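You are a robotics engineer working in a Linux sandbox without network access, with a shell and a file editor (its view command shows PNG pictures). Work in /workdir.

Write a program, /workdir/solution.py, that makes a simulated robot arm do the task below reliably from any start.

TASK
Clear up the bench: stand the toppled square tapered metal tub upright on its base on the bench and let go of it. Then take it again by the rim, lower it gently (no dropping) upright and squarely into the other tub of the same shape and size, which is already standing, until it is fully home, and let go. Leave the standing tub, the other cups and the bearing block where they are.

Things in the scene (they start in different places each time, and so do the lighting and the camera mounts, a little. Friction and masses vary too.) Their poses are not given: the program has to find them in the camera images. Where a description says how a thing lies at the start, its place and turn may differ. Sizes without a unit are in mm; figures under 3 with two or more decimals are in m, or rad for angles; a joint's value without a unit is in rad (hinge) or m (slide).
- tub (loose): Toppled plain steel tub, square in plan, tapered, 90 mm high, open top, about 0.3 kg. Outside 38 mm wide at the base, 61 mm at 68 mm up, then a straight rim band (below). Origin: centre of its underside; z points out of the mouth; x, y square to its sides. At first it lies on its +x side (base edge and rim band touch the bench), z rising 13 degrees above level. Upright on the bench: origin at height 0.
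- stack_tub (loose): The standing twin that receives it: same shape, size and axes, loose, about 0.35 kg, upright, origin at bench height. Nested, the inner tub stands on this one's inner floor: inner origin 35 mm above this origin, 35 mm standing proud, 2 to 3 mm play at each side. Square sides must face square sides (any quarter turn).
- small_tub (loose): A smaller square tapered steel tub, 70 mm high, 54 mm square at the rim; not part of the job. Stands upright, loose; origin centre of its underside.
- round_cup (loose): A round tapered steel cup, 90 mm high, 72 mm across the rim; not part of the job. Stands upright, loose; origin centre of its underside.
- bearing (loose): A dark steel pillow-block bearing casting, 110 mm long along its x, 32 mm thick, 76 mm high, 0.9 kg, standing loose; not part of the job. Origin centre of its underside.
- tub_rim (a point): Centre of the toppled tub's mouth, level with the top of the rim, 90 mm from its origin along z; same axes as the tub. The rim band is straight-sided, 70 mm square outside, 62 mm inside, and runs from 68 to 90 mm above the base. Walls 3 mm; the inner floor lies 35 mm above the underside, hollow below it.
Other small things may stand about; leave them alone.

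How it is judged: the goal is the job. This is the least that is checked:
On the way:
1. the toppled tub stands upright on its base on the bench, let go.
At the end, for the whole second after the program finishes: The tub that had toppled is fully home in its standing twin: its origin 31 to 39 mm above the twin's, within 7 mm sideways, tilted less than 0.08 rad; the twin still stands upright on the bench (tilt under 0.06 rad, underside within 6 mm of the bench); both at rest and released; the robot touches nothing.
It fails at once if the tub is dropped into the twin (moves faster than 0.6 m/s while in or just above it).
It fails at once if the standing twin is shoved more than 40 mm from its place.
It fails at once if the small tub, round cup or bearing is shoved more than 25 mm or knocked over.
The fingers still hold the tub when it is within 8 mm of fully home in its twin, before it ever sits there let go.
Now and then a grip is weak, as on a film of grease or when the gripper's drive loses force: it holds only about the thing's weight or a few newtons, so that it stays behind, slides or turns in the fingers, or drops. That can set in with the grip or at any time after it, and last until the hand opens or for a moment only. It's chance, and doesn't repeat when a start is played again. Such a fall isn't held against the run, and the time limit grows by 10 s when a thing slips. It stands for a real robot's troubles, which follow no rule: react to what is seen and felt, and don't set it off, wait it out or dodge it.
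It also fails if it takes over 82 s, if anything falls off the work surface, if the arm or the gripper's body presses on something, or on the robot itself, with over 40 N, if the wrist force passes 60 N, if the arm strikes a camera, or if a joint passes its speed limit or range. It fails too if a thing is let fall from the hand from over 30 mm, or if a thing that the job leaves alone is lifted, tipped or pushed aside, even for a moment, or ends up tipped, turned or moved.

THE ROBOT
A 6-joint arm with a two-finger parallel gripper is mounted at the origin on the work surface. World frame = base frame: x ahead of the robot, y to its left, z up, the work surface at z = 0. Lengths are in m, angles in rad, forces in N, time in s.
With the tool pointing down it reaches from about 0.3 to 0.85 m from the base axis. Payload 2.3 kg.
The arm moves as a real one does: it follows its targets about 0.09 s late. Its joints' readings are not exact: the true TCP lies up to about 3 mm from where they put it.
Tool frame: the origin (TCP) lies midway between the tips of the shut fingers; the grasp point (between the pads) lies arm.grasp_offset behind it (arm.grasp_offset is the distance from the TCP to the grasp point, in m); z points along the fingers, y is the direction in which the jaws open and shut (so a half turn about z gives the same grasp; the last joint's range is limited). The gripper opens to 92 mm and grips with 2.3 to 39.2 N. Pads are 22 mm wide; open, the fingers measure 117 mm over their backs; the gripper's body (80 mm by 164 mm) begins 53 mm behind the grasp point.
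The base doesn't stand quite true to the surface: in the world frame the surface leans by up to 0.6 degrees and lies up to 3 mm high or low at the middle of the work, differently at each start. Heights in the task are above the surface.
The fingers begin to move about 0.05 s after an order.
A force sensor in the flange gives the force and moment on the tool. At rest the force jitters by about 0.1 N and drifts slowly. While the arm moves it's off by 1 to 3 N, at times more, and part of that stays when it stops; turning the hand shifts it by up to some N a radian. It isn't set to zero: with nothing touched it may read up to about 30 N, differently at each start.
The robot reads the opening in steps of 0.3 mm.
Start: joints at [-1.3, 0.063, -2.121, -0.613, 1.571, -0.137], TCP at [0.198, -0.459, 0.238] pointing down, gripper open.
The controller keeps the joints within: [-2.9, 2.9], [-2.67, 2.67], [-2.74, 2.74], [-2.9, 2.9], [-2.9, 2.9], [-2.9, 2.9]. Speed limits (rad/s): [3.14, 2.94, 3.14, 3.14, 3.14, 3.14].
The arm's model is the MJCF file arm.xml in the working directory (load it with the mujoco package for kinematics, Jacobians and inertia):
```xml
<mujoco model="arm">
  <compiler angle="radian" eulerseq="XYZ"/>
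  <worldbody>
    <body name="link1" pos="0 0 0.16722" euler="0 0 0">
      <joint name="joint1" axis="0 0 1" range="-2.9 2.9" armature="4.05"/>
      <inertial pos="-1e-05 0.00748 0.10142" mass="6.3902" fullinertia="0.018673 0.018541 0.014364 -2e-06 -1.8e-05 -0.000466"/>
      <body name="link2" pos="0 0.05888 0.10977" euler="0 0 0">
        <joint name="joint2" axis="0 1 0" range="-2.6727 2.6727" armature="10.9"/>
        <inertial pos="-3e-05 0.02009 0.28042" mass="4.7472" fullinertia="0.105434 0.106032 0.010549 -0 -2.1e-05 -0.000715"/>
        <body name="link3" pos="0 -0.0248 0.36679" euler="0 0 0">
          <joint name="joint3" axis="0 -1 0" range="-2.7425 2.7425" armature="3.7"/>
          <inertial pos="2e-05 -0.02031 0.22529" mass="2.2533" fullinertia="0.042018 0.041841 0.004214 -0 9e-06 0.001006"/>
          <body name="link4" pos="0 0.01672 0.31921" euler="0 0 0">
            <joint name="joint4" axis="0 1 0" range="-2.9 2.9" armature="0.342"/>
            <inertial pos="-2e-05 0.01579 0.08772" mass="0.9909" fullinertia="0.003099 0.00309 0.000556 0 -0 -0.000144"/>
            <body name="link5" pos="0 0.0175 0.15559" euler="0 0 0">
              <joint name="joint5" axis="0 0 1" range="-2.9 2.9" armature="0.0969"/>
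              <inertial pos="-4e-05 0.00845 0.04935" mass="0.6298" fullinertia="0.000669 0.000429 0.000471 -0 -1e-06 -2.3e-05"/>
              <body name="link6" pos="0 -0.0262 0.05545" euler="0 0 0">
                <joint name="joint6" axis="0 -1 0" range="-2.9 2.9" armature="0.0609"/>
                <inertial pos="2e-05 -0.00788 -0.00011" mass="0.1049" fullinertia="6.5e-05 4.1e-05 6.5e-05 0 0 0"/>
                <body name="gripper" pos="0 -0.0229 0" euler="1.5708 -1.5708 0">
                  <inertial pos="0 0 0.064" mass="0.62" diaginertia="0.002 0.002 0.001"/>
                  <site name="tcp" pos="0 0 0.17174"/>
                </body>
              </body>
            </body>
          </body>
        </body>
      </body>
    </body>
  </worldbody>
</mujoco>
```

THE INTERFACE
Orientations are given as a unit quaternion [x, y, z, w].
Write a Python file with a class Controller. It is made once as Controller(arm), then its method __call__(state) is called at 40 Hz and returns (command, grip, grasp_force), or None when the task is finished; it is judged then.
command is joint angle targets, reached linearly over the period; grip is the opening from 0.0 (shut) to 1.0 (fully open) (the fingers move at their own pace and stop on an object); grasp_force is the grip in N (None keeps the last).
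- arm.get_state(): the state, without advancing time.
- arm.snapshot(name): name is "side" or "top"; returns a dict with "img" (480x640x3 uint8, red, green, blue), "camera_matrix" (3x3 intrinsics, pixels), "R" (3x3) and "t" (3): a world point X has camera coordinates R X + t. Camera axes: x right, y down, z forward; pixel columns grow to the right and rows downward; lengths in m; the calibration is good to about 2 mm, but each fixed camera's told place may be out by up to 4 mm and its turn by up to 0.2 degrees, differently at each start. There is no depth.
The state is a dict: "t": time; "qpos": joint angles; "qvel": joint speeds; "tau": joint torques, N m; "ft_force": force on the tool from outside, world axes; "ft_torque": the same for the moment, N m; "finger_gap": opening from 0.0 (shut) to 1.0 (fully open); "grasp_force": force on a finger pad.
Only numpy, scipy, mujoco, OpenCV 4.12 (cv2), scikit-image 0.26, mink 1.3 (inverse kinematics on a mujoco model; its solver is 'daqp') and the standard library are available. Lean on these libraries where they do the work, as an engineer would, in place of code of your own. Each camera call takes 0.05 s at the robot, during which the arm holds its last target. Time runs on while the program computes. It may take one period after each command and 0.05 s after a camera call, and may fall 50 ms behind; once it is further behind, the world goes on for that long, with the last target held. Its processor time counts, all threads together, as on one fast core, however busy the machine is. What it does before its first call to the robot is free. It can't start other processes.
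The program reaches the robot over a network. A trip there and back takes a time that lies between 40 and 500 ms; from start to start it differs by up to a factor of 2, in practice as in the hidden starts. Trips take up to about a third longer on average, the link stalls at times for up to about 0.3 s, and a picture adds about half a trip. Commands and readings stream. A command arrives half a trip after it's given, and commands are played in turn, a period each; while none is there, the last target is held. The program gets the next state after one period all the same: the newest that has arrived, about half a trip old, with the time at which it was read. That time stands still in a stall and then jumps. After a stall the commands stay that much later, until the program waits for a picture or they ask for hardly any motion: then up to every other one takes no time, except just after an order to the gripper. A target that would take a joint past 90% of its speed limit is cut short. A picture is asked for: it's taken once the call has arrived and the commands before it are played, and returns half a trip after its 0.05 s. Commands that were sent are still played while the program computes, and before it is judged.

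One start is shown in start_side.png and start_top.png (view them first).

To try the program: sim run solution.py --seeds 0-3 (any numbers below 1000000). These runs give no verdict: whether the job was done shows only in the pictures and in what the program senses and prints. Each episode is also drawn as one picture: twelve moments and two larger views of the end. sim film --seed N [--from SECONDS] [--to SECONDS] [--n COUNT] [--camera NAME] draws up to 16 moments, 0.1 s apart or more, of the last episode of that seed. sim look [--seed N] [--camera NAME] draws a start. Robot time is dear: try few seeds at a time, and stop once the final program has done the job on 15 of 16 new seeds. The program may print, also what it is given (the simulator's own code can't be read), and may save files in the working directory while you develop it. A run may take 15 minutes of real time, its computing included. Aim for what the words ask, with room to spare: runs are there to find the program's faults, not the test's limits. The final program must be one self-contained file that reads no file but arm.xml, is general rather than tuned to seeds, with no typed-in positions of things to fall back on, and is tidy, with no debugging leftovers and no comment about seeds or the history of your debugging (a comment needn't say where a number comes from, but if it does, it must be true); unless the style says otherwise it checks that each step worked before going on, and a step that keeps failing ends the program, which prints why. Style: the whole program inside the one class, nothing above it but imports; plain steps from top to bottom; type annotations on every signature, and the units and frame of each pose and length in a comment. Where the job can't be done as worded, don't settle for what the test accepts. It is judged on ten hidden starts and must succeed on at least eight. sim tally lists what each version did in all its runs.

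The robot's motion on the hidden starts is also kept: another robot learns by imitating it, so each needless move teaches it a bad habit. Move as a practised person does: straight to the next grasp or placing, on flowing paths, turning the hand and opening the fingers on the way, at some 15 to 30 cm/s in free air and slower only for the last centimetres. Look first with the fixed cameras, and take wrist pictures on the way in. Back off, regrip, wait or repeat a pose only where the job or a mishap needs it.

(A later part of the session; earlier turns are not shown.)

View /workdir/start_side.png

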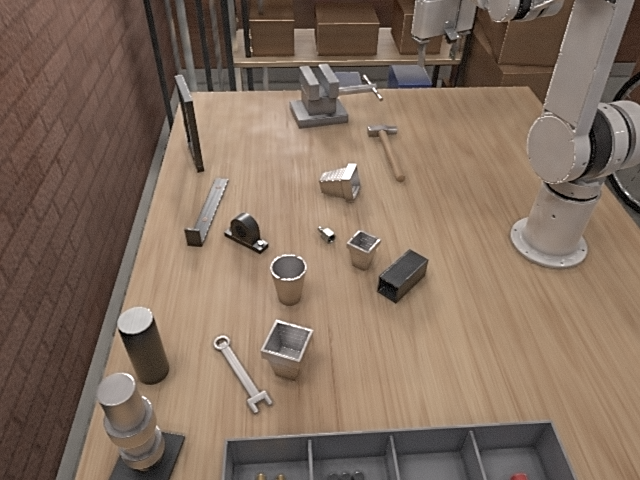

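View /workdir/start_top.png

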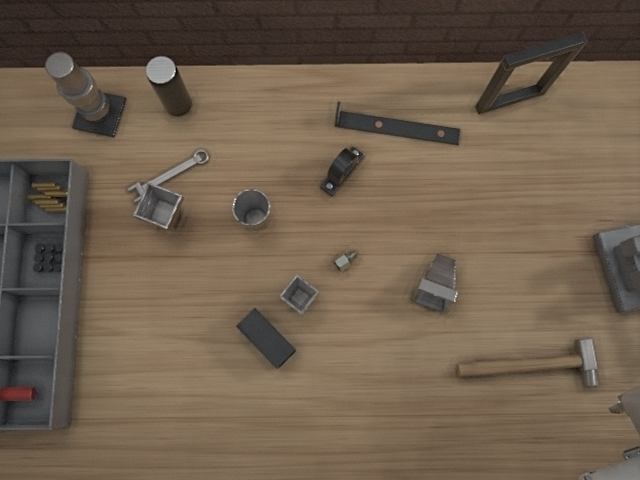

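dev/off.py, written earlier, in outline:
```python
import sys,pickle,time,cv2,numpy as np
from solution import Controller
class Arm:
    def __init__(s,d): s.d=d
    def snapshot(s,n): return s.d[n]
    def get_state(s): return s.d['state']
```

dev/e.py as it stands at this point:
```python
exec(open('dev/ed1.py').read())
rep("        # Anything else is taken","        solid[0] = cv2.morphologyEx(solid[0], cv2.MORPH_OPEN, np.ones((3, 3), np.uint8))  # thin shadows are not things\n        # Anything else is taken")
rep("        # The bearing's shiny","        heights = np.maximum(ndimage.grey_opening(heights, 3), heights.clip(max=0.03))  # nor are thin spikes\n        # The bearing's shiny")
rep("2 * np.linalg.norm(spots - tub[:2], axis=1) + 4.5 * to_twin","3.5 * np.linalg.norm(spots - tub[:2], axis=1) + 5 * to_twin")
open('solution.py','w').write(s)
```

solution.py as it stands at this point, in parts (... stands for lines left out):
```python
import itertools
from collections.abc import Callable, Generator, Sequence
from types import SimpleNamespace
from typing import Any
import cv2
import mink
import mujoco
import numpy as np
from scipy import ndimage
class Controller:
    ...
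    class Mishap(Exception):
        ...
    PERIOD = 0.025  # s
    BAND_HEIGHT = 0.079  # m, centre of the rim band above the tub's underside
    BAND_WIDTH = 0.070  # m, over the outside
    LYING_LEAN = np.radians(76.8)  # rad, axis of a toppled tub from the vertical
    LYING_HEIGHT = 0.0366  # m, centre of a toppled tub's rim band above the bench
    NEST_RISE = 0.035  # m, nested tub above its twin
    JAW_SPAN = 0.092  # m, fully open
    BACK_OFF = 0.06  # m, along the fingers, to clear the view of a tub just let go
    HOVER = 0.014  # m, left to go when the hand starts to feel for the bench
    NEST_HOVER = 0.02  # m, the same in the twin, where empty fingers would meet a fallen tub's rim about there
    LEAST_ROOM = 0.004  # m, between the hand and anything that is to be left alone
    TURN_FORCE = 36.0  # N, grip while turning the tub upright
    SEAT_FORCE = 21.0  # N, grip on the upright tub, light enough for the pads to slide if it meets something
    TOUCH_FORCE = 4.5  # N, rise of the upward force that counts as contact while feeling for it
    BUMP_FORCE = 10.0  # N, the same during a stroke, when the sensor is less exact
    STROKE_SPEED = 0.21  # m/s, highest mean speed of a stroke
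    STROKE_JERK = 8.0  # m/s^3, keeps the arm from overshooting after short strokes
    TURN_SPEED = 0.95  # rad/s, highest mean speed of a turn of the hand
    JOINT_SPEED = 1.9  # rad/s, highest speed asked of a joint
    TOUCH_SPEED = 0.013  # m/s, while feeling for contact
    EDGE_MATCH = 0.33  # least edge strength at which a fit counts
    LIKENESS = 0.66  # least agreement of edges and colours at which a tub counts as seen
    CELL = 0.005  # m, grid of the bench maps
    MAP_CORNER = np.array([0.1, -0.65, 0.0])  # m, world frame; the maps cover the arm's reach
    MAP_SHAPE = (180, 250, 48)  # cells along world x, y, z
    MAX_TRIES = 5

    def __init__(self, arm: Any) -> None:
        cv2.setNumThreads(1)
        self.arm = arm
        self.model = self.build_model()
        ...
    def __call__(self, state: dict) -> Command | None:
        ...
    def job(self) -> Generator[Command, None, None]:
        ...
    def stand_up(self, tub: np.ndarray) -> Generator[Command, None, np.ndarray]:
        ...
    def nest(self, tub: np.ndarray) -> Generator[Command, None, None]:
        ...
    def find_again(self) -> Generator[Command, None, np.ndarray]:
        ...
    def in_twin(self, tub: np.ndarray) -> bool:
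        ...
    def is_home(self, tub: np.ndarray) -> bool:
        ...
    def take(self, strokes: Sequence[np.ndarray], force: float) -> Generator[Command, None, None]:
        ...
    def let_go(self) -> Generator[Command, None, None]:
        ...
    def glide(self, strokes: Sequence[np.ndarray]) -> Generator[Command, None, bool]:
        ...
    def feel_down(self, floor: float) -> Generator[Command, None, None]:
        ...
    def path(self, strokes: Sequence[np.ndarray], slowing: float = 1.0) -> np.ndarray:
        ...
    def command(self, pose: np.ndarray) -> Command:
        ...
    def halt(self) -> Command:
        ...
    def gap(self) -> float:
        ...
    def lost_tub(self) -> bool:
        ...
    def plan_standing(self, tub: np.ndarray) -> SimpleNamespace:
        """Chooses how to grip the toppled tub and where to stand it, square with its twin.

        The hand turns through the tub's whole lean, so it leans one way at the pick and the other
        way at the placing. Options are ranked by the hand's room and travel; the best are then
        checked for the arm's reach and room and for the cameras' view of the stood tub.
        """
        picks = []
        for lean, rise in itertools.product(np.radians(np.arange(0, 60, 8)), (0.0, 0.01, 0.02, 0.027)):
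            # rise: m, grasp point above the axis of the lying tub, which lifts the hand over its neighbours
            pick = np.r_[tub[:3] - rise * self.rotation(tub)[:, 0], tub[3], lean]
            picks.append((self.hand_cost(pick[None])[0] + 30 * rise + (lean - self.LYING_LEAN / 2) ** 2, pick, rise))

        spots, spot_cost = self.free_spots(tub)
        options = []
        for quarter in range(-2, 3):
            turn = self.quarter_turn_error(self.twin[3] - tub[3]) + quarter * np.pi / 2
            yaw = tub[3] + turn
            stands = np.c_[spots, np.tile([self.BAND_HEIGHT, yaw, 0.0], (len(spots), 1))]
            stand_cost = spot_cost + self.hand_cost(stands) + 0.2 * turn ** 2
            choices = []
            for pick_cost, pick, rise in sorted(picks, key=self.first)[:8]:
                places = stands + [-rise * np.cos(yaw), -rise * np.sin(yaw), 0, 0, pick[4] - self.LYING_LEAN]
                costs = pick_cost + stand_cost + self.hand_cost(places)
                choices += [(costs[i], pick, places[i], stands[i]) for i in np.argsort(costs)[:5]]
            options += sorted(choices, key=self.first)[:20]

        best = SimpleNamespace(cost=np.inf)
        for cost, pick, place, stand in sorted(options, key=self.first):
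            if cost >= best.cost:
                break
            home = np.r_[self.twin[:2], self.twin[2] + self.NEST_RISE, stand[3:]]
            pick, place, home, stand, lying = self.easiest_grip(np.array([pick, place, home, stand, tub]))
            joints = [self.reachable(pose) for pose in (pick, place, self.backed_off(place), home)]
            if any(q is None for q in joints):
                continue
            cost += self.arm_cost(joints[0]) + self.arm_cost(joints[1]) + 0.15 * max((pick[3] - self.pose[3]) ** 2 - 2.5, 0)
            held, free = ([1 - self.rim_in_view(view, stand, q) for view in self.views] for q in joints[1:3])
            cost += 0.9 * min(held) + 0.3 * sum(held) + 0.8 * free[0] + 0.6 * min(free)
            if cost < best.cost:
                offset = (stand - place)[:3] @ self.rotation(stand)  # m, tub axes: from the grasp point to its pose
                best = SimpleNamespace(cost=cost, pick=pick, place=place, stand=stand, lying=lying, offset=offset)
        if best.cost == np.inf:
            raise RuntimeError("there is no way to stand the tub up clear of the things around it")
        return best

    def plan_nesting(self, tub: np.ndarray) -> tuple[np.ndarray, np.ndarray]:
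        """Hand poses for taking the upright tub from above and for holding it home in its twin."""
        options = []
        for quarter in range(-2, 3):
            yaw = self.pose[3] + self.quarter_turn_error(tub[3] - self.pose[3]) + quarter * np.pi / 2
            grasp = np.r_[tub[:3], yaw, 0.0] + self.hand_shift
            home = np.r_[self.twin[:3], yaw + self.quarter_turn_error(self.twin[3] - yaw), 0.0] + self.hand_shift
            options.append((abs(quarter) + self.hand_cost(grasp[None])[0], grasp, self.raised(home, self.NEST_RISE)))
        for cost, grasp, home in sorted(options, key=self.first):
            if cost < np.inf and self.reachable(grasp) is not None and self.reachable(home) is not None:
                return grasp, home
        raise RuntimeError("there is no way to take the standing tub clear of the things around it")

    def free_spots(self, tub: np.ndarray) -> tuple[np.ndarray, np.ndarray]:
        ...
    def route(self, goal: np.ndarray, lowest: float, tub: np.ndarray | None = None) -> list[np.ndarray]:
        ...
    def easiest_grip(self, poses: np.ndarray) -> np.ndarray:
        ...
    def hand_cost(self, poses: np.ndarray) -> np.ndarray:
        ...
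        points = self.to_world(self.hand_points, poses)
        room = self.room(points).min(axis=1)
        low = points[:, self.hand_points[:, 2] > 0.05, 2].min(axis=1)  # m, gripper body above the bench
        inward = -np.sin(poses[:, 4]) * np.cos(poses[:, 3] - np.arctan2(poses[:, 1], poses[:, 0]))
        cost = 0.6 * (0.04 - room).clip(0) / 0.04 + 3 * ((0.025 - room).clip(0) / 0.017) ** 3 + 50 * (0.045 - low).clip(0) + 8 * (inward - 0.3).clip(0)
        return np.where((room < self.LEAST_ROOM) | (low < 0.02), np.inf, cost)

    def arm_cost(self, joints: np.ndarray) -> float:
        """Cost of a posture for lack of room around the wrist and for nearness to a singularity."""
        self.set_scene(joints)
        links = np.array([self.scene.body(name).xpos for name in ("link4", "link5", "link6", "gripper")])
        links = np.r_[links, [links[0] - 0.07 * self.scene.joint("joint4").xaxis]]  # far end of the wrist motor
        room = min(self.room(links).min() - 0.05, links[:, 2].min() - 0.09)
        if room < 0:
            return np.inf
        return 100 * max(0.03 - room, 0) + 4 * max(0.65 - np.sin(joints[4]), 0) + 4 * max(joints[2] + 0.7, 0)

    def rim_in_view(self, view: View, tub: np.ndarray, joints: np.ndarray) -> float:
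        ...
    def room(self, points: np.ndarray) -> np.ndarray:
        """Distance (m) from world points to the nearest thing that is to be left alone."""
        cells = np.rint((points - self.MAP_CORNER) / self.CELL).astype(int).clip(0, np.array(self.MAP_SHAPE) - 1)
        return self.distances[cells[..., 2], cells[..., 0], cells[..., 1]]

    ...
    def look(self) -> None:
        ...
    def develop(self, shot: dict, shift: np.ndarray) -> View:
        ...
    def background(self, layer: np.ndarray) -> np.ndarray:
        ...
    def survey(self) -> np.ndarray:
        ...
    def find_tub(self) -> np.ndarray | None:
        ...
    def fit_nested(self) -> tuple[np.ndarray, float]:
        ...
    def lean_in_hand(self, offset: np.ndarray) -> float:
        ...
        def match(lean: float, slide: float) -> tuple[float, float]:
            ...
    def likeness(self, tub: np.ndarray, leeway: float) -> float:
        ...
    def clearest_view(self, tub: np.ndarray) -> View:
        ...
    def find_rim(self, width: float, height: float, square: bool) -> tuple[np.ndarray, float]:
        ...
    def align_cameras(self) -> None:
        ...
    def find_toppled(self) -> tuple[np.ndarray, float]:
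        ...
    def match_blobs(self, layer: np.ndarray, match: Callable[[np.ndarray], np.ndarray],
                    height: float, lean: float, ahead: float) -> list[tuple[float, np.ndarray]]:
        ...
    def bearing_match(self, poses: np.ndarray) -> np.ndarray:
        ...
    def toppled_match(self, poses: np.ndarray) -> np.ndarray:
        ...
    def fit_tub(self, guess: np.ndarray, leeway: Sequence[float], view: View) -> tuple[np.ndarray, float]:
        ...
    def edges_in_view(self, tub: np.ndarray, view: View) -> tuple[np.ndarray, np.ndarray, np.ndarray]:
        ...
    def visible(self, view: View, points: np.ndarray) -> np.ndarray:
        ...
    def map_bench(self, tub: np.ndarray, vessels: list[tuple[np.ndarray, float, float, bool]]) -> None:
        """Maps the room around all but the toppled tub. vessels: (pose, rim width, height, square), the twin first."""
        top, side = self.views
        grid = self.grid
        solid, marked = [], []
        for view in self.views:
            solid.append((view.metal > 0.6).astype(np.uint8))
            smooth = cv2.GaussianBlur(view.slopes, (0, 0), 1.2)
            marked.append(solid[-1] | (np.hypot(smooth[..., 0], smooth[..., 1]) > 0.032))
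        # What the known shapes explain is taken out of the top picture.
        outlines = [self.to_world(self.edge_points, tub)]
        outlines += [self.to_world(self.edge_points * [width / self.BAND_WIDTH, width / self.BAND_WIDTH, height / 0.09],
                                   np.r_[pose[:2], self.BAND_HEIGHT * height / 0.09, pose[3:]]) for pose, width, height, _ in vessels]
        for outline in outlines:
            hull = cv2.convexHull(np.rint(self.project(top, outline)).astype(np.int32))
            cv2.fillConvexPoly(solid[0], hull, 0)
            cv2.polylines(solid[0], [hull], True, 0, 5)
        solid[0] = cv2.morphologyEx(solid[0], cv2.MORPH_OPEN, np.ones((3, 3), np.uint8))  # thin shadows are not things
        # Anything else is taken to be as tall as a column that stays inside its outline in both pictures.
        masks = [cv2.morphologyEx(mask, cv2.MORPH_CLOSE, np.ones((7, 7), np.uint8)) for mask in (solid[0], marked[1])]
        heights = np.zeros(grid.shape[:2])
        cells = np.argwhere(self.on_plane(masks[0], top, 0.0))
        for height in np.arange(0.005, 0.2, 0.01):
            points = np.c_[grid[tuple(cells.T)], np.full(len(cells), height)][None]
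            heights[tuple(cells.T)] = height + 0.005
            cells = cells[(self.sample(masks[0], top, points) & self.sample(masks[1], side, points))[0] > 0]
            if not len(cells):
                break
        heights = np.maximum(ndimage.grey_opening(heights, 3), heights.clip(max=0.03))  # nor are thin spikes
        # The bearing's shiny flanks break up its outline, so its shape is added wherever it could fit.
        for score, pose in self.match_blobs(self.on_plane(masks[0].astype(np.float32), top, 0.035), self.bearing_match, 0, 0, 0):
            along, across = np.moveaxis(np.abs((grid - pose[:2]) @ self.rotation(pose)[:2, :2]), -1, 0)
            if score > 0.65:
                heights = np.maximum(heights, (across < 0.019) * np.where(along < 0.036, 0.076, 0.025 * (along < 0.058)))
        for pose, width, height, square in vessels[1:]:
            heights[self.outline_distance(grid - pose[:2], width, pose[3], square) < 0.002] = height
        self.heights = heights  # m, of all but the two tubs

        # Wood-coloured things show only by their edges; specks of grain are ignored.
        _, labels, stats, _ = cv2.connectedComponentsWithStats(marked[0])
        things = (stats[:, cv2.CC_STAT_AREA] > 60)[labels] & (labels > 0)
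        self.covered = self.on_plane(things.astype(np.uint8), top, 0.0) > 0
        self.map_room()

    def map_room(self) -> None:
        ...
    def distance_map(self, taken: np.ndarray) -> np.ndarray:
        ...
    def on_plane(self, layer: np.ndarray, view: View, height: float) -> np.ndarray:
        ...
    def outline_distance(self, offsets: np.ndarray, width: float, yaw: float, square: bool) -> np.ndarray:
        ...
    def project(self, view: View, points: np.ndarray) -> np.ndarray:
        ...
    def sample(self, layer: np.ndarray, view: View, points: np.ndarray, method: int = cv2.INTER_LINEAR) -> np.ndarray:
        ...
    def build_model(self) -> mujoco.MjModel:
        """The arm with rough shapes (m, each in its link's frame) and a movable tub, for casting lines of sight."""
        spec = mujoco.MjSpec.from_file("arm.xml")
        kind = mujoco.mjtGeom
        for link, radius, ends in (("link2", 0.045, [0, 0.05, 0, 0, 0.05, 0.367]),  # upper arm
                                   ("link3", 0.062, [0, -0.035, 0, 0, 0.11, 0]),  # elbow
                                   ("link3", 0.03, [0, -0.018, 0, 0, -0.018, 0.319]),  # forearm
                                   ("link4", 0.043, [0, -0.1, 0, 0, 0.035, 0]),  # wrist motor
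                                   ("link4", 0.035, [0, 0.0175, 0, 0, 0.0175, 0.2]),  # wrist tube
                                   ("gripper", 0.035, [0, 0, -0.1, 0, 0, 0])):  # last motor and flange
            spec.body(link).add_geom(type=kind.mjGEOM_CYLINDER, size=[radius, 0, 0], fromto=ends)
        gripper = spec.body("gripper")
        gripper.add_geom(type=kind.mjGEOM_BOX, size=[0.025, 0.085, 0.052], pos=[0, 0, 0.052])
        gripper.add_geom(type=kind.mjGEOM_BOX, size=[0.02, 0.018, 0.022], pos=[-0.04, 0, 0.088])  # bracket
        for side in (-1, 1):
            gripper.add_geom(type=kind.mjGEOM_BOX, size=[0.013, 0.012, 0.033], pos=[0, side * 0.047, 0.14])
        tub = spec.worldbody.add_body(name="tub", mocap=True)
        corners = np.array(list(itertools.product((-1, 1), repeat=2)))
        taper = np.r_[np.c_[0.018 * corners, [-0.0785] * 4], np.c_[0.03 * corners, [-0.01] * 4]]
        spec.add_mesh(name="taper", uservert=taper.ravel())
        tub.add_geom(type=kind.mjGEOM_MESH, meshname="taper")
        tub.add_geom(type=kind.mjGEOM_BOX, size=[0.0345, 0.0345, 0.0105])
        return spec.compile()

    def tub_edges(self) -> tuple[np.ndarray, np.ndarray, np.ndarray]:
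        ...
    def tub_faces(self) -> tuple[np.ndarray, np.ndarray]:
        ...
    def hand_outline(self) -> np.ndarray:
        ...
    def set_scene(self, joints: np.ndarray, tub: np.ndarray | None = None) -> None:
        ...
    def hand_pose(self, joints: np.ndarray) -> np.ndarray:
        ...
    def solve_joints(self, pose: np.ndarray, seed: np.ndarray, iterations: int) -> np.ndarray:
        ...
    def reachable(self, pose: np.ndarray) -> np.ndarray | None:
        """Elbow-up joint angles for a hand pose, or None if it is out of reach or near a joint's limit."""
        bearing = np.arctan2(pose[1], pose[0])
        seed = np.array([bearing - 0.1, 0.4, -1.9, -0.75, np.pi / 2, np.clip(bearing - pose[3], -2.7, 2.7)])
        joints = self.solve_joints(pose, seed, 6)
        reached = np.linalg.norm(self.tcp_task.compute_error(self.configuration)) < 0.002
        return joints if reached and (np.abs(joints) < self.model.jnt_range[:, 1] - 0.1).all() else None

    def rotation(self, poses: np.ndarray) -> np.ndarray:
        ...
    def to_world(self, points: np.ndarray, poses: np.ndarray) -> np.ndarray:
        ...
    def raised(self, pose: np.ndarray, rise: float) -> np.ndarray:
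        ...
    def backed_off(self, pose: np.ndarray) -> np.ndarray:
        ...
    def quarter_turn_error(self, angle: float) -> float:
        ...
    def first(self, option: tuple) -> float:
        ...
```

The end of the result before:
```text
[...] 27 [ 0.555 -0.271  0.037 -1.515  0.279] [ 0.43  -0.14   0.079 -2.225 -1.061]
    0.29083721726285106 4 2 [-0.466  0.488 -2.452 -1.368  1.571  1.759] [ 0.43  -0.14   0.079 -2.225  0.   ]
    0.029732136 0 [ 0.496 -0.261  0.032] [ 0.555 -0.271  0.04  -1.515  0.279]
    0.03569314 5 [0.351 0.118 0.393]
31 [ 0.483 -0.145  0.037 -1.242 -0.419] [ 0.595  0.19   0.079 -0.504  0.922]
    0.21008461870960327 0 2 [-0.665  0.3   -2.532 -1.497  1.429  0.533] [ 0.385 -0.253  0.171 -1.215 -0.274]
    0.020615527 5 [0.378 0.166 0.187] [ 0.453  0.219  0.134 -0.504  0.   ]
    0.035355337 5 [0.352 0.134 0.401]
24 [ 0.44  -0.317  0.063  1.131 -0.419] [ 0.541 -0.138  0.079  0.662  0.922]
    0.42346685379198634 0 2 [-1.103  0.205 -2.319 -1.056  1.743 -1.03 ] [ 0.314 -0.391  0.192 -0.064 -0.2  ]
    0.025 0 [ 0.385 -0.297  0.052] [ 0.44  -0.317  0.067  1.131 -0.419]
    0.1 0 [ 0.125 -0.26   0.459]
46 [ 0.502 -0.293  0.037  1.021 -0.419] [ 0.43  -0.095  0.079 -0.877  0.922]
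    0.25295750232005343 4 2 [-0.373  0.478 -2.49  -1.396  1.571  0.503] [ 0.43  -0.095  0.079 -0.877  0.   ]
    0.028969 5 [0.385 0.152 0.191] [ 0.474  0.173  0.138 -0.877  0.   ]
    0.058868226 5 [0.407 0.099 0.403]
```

```bash
cd /workdir; cat > dev/t2.py <<'E'
import sys; sys.path.insert(0,'dev'); from off import *
o=[]
for i in (36,44,31,2):
    d=pickle.load(open(f'data/s{i}.pkl','rb')); c=Controller(Arm(d)); c.state=d['state']; c.pose=c.hand_pose(c.state['qpos']); tub=c.survey(); print(i,c.twin)
    h=cv2.applyColorMap((c.heights*1300).clip(0,255).astype(np.uint8),cv2.COLORMAP_TURBO); h[np.linalg.norm(c.grid-c.twin[:2],axis=2)<.03]=255
    h=cv2.resize(h[::-1,::-1][:160,:130],None,fx=3,fy=3,interpolation=0)
    o.append(np.hstack([d['top']['img'][:,:340,::-1],d['side']['img'][:,60:500,::-1],h]))
    if i==2:
        A=[];b=[]
        for tp,sp in (((114,99),(230,352)),((193,43),(142,331))):
            A=[];b=[]
            for v,uv in zip(c.views,(tp,sp)):
                r=np.linalg.solve(v.matrix,[*uv,1]); r/=np.linalg.norm(r); M=np.eye(3)-np.outer(r,r); A.append(M); b.append(M@v.eye)
            print(np.linalg.lstsq(np.vstack(A),np.hstack(b))[0])
cv2.imwrite('pics/c.png',np.vstack(o))
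E
python dev/t2.py
```

View /workdir/pics/c.png

```text
36 [0.619 0.304 0.079 0.063 0.   ]
44 [0.605 0.299 0.079 0.937 0.   ]
31 [0.453 0.219 0.079 1.067 0.   ]
2 [ 0.615  0.145  0.079 -0.041  0.   ]
[0.704 0.394 0.208]
[0.862 0.299 0.145]
```

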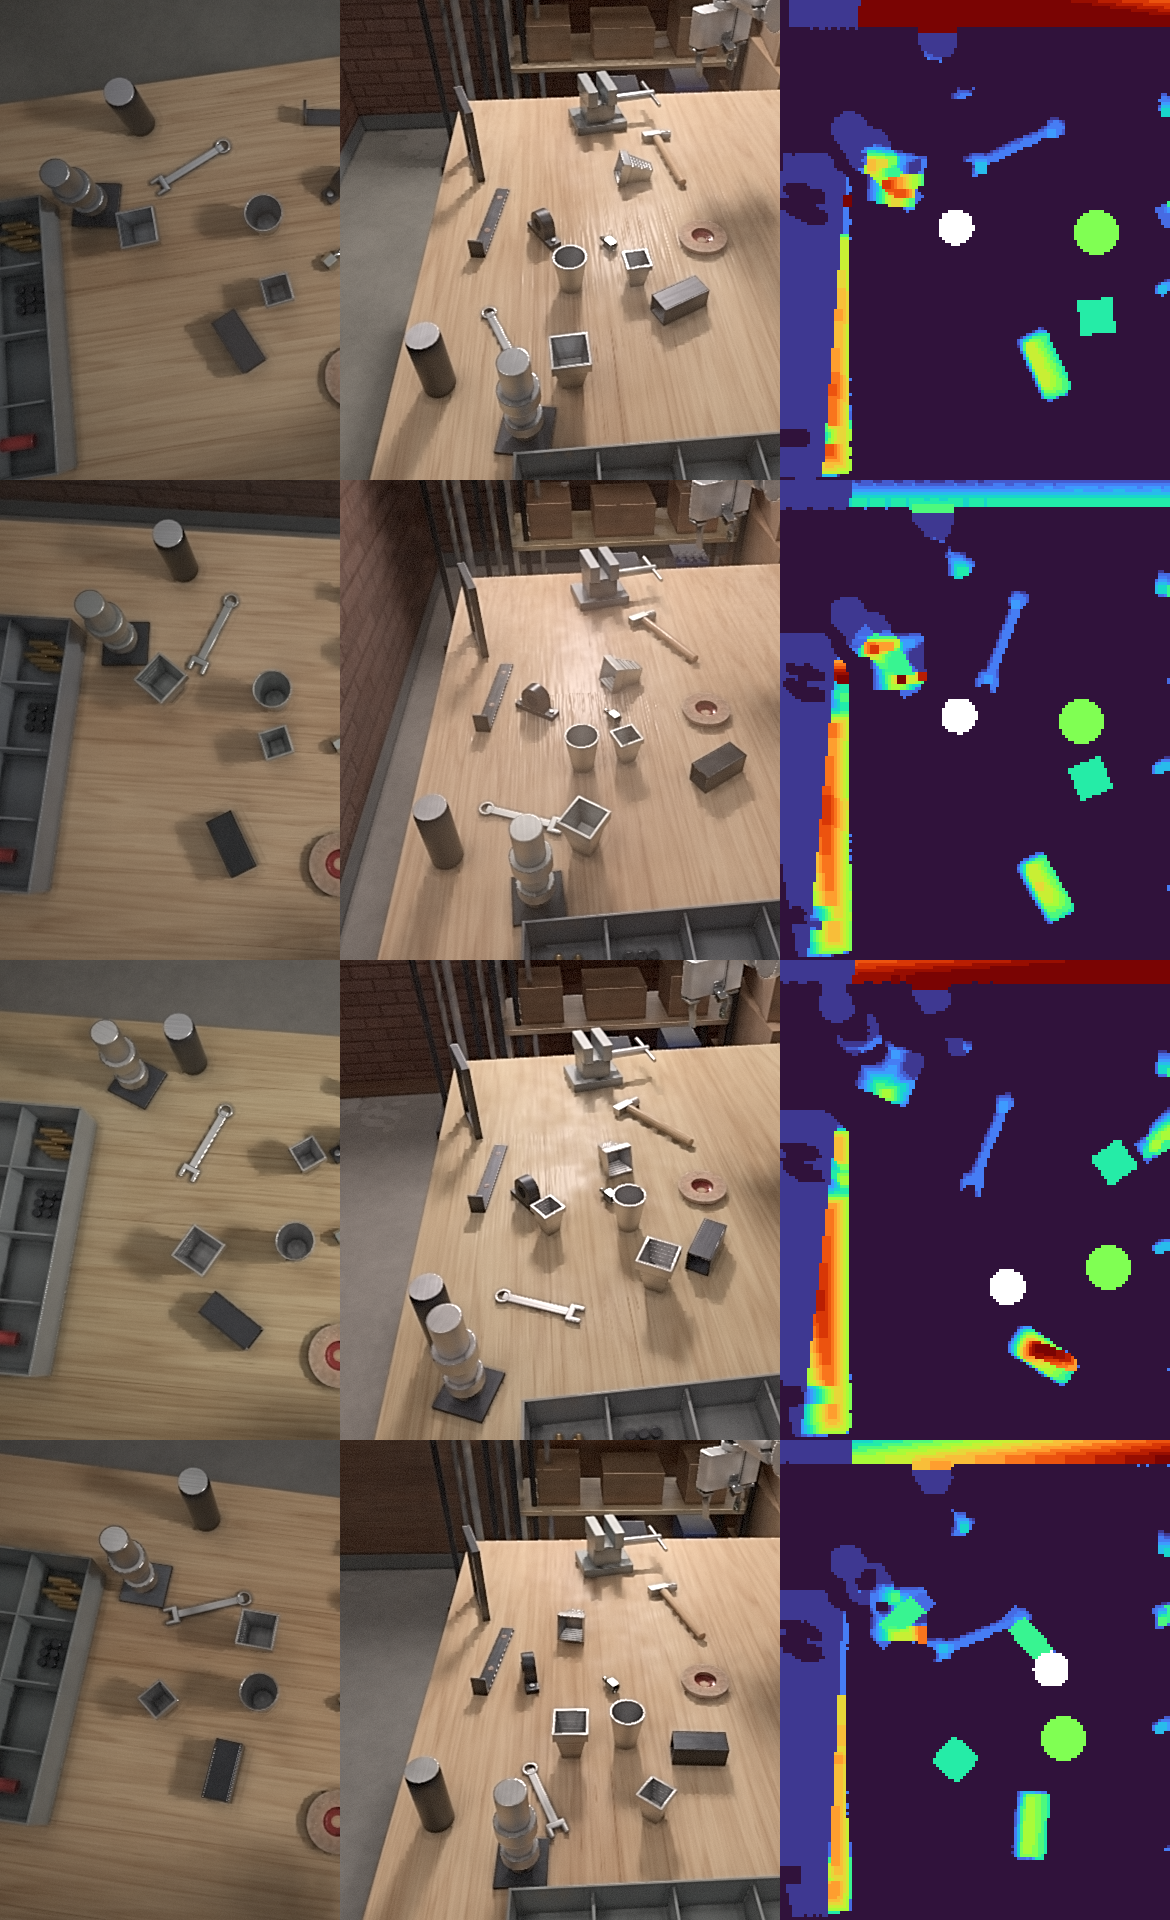

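```bash
cd /workdir; cat > dev/e.py <<'E'
exec(open('dev/ed1.py').read())
a=s.index("        # What the known shapes explain"); b=s.index("        # The bearing's shiny")
s=s[:a]+'''
        # What the known shapes explain is taken out.
        outlines = [self.to_world(self.edge_points, tub)]
        for pose, width, height, _ in vessels:
            scale = np.array([width / self.BAND_WIDTH, width / self.BAND_WIDTH, height / 0.09])
            outlines.append(self.to_world(self.edge_points * scale, np.r_[pose[:2], self.BAND_HEIGHT * scale[2], pose[3:]]))
        for outline, (view, mask) in itertools.product(outlines, zip(self.views, solid)):
            hull = cv2.convexHull(np.rint(self.project(view, outline)).astype(np.int32))
            cv2.fillConvexPoly(mask, hull, 0)
            cv2.polylines(mask, [hull], True, 0, 5)
        solid = [cv2.morphologyEx(mask, cv2.MORPH_OPEN, np.ones((3, 3), np.uint8)) for mask in solid]  # thin shadows
        filled = [cv2.morphologyEx(mask, cv2.MORPH_CLOSE, np.ones((9, 9), np.uint8)) for mask in (solid[0], marked[1])]

        # Anything else is as tall as the tallest column that lies mostly inside its outline in both
        # pictures and ends on metal in both.
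        footprint = self.on_plane(filled[0], top, 0.0) > 0
        levels = np.arange(0.005, 0.23, 0.01)  # m above the bench
        columns = np.dstack(np.broadcast_arrays(*grid[footprint].T[..., None], levels))
        fits = np.ones(columns.shape[:2], bool)
        for view, metal, outline in zip(self.views, solid, filled):
            inside = self.sample(outline, view, columns).cumsum(axis=1) / np.arange(1, len(levels) + 1)
            fits &= (inside > 0.7) & (self.sample(metal, view, columns) > 0)
        heights = np.zeros(footprint.shape)
        heights[footprint] = (fits * (levels + 0.005)).max(axis=1)
        heights = np.maximum(ndimage.grey_opening(heights, 3), 0.03 * footprint)  # without thin spikes

'''+s[b:]
rep("self.on_plane(masks[0].astype","self.on_plane(filled[0].astype")
rep("        return self.distances[cells[..., 2], cells[..., 0], cells[..., 1]]","        above = (points[..., 2] - self.MAP_SHAPE[2] * self.CELL).clip(0)\n        return self.distances[cells[..., 2], cells[..., 0], cells[..., 1]] + above")
rep("MAP_SHAPE = (180, 250, 48)","MAP_SHAPE = (180, 250, 52)")
rep("            stand_cost = spot_cost + self.hand_cost(stands) + 0.2 * turn ** 2\n","            home_cost = self.home_cost(np.r_[self.twin[:2], self.twin[2] + self.NEST_RISE, yaw, 0.0])\n            stand_cost = spot_cost + self.hand_cost(stands) + home_cost + 0.2 * turn ** 2\n")
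rep("""            options.append((abs(quarter) + self.hand_cost(grasp[None])[0], grasp, self.raised(home, self.NEST_RISE)))""","""            home = self.raised(home, self.NEST_RISE)
            options.append((abs(quarter) + self.hand_cost(grasp[None])[0] + self.home_cost(home), grasp, home))""")
rep("    def arm_cost(",'''    def home_cost(self, pose: np.ndarray) -> float:
        """Cost of the hand's pose over the twin. It is capped, since the map can overrate heights and the twin is the goal."""
        return min(self.hand_cost(pose[None])[0], 6.0)

    def arm_cost(''')
rep("""        return 100 * max(0.03 - room, 0) + 4 * max(0.65 - np.sin(joints[4]), 0) + 4 * max(joints[2] + 0.7, 0)""","""        elbow = max(joints[2] + 0.7, 0) + 1.5 * max(-2.4 - joints[2], 0)  # rad, too straight or too folded
        return 100 * max(0.03 - room, 0) + 4 * max(0.65 - np.sin(joints[4]), 0) + 4 * elbow""")
rep("and for nearness to a singularity.","and for nearness to a singularity or a folded elbow.")
rep("        return spec.compile()","        model = spec.compile()\n        model.jnt_range += [0.05, -0.05]  # rad, kept clear of the joints' limits\n        return model")
rep("self.model.jnt_range[:, 1] - 0.1)","self.model.jnt_range[:, 1] - 0.06)")
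rep("+ 30 * rise +","+ 20 * rise + 1000 * rise ** 2 +")
open('solution.py','w').write(s)
E
python dev/e.py; python dev/t2.py;  OMP_NUM_THREADS=1 python dev/full.py
```

View /workdir/pics/c.png

```text
36 [0.619 0.304 0.079 0.063 0.   ]
44 [0.605 0.299 0.079 0.937 0.   ]
31 [0.453 0.219 0.079 1.067 0.   ]
2 [ 0.615  0.145  0.079 -0.041  0.   ]
[0.704 0.394 0.208]
[0.862 0.299 0.145]
0 cost 3.3 rise 0.010 turn -0.8 0.8 0.0 h 0.13 0.19 detour 0.01 hand 0.033 arm 0.100 z 0.156 lim 0.572 err 0.000 T 8.600 sp 1.799
1 cost 4.4 rise 0.010 turn 0.6 2.0 0.0 h 0.13 0.19 detour 0.04 hand 0.020 arm 0.100 z 0.145 lim 0.227 err 0.000 T 13.375 sp 1.902
2 cost 2.5 rise 0.000 turn -0.6 0.2 0.0 h 0.13 0.19 detour 0.00 hand 0.023 arm 0.100 z 0.177 lim 0.361 err 0.000 T 8.600 sp 1.747
3 cost 3.3 rise 0.000 turn 0.3 -0.3 0.0 h 0.13 0.19 detour 0.04 hand 0.038 arm 0.100 z 0.168 lim 0.193 err 0.000 T 11.050 sp 1.901
4 cost 2.3 rise 0.000 turn 1.6 -1.5 0.0 h 0.13 0.19 detour 0.00 hand 0.041 arm 0.100 z 0.179 lim 0.290 err 0.000 T 10.375 sp 1.901
5 cost 2.9 rise 0.000 turn 0.1 -0.3 0.0 h 0.13 0.19 detour 0.00 hand 0.041 arm 0.100 z 0.145 lim 0.427 err 0.000 T 10.225 sp 1.900
6 cost 2.7 rise 0.000 turn -0.1 -0.6 0.0 h 0.13 0.19 detour 0.03 hand 0.040 arm 0.100 z 0.172 lim 0.077 err 0.000 T 8.875 sp 1.900
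7 cost 3.1 rise 0.000 turn 1.3 -0.5 0.0 h 0.13 0.19 detour 0.06 hand 0.040 arm 0.100 z 0.168 lim 0.308 err 0.000 T 11.700 sp 1.901
8 cost 4.6 rise 0.019 turn -0.4 0.6 0.0 h 0.19 0.19 detour 0.28 hand 0.014 arm 0.100 z 0.177 lim 0.496 err 0.000 T 9.525 sp 1.807
9 cost 3.8 rise 0.000 turn -0.3 2.2 0.0 h 0.13 0.19 detour 0.02 hand 0.041 arm 0.100 z 0.177 lim 0.471 err 0.000 T 10.675 sp 1.900
10 cost 3.1 rise 0.000 turn -0.0 -0.7 0.0 h 0.13 0.19 detour 0.00 hand 0.035 arm 0.100 z 0.192 lim 0.571 err 0.000 T 8.975 sp 1.900
11 cost 3.0 rise 0.000 turn -0.4 1.0 0.0 h 0.13 0.19 detour 0.01 hand 0.037 arm 0.100 z 0.185 lim 0.250 err 0.000 T 10.600 sp 1.901
12 cost 2.0 rise 0.000 turn -1.0 0.3 0.0 h 0.13 0.19 detour 0.00 hand 0.021 arm 0.100 z 0.190 lim 0.304 err 0.000 T 9.175 sp 1.747
13 cost 3.9 rise 0.010 turn 0.6 2.5 0.0 h 0.13 0.19 detour 0.06 hand 0.023 arm 0.100 z 0.168 lim 0.085 err 0.000 T 12.300 sp 1.901
14 cost 2.6 rise 0.000 turn 0.6 0.2 0.0 h 0.13 0.19 detour 0.04 hand 0.041 arm 0.100 z 0.168 lim 0.352 err 0.000 T 10.725 sp 1.901
15 cost 2.8 rise 0.000 turn 0.9 -1.5 0.0 h 0.13 0.19 detour 0.12 hand 0.041 arm 0.100 z 0.168 lim 0.193 err 0.000 T 10.350 sp 1.901
16 cost 3.1 rise 0.000 turn -1.3 1.9 0.0 h 0.13 0.19 detour 0.05 hand 0.041 arm 0.100 z 0.168 lim 0.377 err 0.000 T 11.525 sp 1.901
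17 cost 4.0 rise 0.000 turn 1.8 -1.7 0.0 h 0.13 0.19 detour 0.04 hand 0.041 arm 0.100 z 0.190 lim 0.401 err 0.000 T 10.100 sp 1.900
18 cost 3.1 rise 0.000 turn -1.5 1.5 0.0 h 0.13 0.19 detour 0.02 hand 0.041 arm 0.100 z 0.190 lim 0.171 err 0.000 T 10.775 sp 1.901
19 cost 1.7 rise 0.000 turn 0.5 -0.7 0.0 h 0.13 0.19 detour 0.04 hand 0.043 arm 0.100 z 0.168 lim 0.227 err 0.000 T 10.075 sp 1.901
20 cost 3.6 rise 0.000 turn 2.0 -1.9 0.0 h 0.13 0.19 detour 0.06 hand 0.041 arm 0.100 z 0.168 lim 0.187 err 0.000 T 11.175 sp 1.900
21 cost 3.4 rise 0.000 turn -1.0 0.8 0.0 h 0.19 0.19 detour 0.35 hand 0.032 arm 0.079 z 0.190 lim 0.398 err 0.000 T 10.200 sp 1.900
22 cost 3.3 rise 0.000 turn 1.5 -1.6 0.0 h 0.13 0.19 detour 0.18 hand 0.041 arm 0.100 z 0.168 lim 0.229 err 0.000 T 11.025 sp 1.900
23 cost 3.0 rise 0.000 turn -1.2 1.0 0.0 h 0.13 0.19 detour 0.11 hand 0.038 arm 0.100 z 0.190 lim 0.203 err 0.000 T 10.675 sp 1.903
24 cost 4.7 rise 0.019 turn 2.3 -2.0 0.0 h 0.13 0.19 detour 0.00 hand 0.018 arm 0.100 z 0.190 lim 0.367 err 0.000 T 11.150 sp 1.901
25 cost 2.6 rise 0.000 turn 1.5 0.5 0.0 h 0.13 0.19 detour 0.01 hand 0.041 arm 0.100 z 0.177 lim 0.571 err 0.000 T 8.950 sp 1.899
26 cost 3.2 rise 0.000 turn 0.0 0.7 0.0 h 0.13 0.19 detour 0.00 hand 0.041 arm 0.100 z 0.145 lim 0.367 err 0.000 T 10.775 sp 1.901
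27 cost 3.6 rise 0.000 turn -0.4 -0.7 0.0 h 0.13 0.19 detour 0.07 hand 0.028 arm 0.100 z 0.168 lim 0.241 err 0.000 T 10.525 sp 1.900
28 cost 2.6 rise 0.000 turn -0.5 0.2 0.0 h 0.13 0.19 detour 0.00 hand 0.016 arm 0.100 z 0.192 lim 0.166 err 0.000 T 8.650 sp 1.801
29 cost 3.9 rise 0.000 turn 0.0 -0.1 0.0 h 0.19 0.19 detour 0.06 hand 0.021 arm 0.100 z 0.165 lim 0.000 err 0.001 T 9.300 sp 1.901
30 cost 3.4 rise 0.000 turn 0.2 -0.8 0.0 h 0.13 0.23 detour 0.03 hand 0.039 arm 0.100 z 0.192 lim 0.214 err 0.000 T 10.000 sp 1.900
31 cost 3.2 rise 0.000 turn -0.1 -0.8 0.0 h 0.13 0.23 detour 0.17 hand 0.029 arm 0.100 z 0.175 lim 0.160 err 0.000 T 10.275 sp 1.901
32 cost 3.3 rise 0.000 turn 1.7 -2.2 0.0 h 0.13 0.19 detour 0.11 hand 0.041 arm 0.100 z 0.188 lim 0.203 err 0.000 T 10.625 sp 1.902
33 cost 2.8 rise 0.000 turn -1.3 1.3 0.0 h 0.13 0.19 detour 0.08 hand 0.041 arm 0.100 z 0.190 lim 0.193 err 0.000 T 10.525 sp 1.902
34 cost 2.7 rise 0.000 turn -0.6 -0.4 0.0 h 0.13 0.19 detour 0.10 hand 0.037 arm 0.100 z 0.168 lim 0.118 err 0.000 T 10.825 sp 1.901
35 cost 1.7 rise 0.000 turn -0.5 -0.2 0.0 h 0.13 0.19 detour 0.01 hand 0.041 arm 0.100 z 0.183 lim 0.267 err 0.000 T 8.650 sp 1.863
36 cost 6.0 rise 0.010 turn 1.2 0.0 0.0 h 0.19 0.19 detour 0.14 hand 0.025 arm 0.070 z 0.132 lim 0.293 err 0.000 T 10.025 sp 1.903
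37 cost 3.0 rise 0.000 turn 1.7 -1.3 0.0 h 0.13 0.19 detour 0.07 hand 0.043 arm 0.100 z 0.190 lim 0.367 err 0.000 T 10.850 sp 1.902
38 cost 2.6 rise 0.000 turn 1.4 0.4 0.0 h 0.13 0.19 detour 0.03 hand 0.041 arm 0.100 z 0.177 lim 0.280 err 0.000 T 9.250 sp 1.901
39 cost 2.4 rise 0.000 turn -1.0 -0.0 0.0 h 0.13 0.19 detour 0.00 hand 0.041 arm 0.100 z 0.192 lim 0.446 err 0.000 T 8.550 sp 1.813
40 cost 3.6 rise 0.000 turn 2.2 -2.2 0.0 h 0.13 0.19 detour 0.00 hand 0.041 arm 0.100 z 0.192 lim 0.438 err 0.000 T 10.725 sp 1.900
41 cost 3.3 rise 0.000 turn 0.5 0.1 0.0 h 0.13 0.19 detour 0.11 hand 0.037 arm 0.100 z 0.168 lim 0.127 err 0.000 T 11.700 sp 1.900
42 cost 4.1 rise 0.000 turn 0.5 2.1 0.0 h 0.13 0.19 detour 0.12 hand 0.022 arm 0.100 z 0.145 lim 0.154 err 0.000 T 14.375 sp 1.902
43 cost 2.8 rise 0.000 turn -0.9 0.1 0.0 h 0.13 0.19 detour 0.13 hand 0.041 arm 0.100 z 0.192 lim 0.368 err 0.000 T 8.250 sp 1.780
44 cost 3.4 rise 0.000 turn 1.6 0.5 0.0 h 0.13 0.19 detour 0.07 hand 0.033 arm 0.100 z 0.192 lim 0.497 err 0.000 T 9.750 sp 1.801
45 cost 3.6 rise 0.000 turn 1.8 -2.3 0.0 h 0.13 0.19 detour 0.01 hand 0.036 arm 0.100 z 0.190 lim 0.425 err 0.000 T 10.225 sp 1.900
46 cost 3.7 rise 0.000 turn 2.2 -1.9 0.0 h 0.13 0.19 detour 0.02 hand 0.035 arm 0.100 z 0.190 lim 0.203 err 0.000 T 10.975 sp 1.900
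47 cost 2.8 rise 0.000 turn 0.5 0.2 0.0 h 0.13 0.19 detour 0.01 hand 0.021 arm 0.100 z 0.145 lim 0.427 err 0.000 T 10.525 sp 1.900
```

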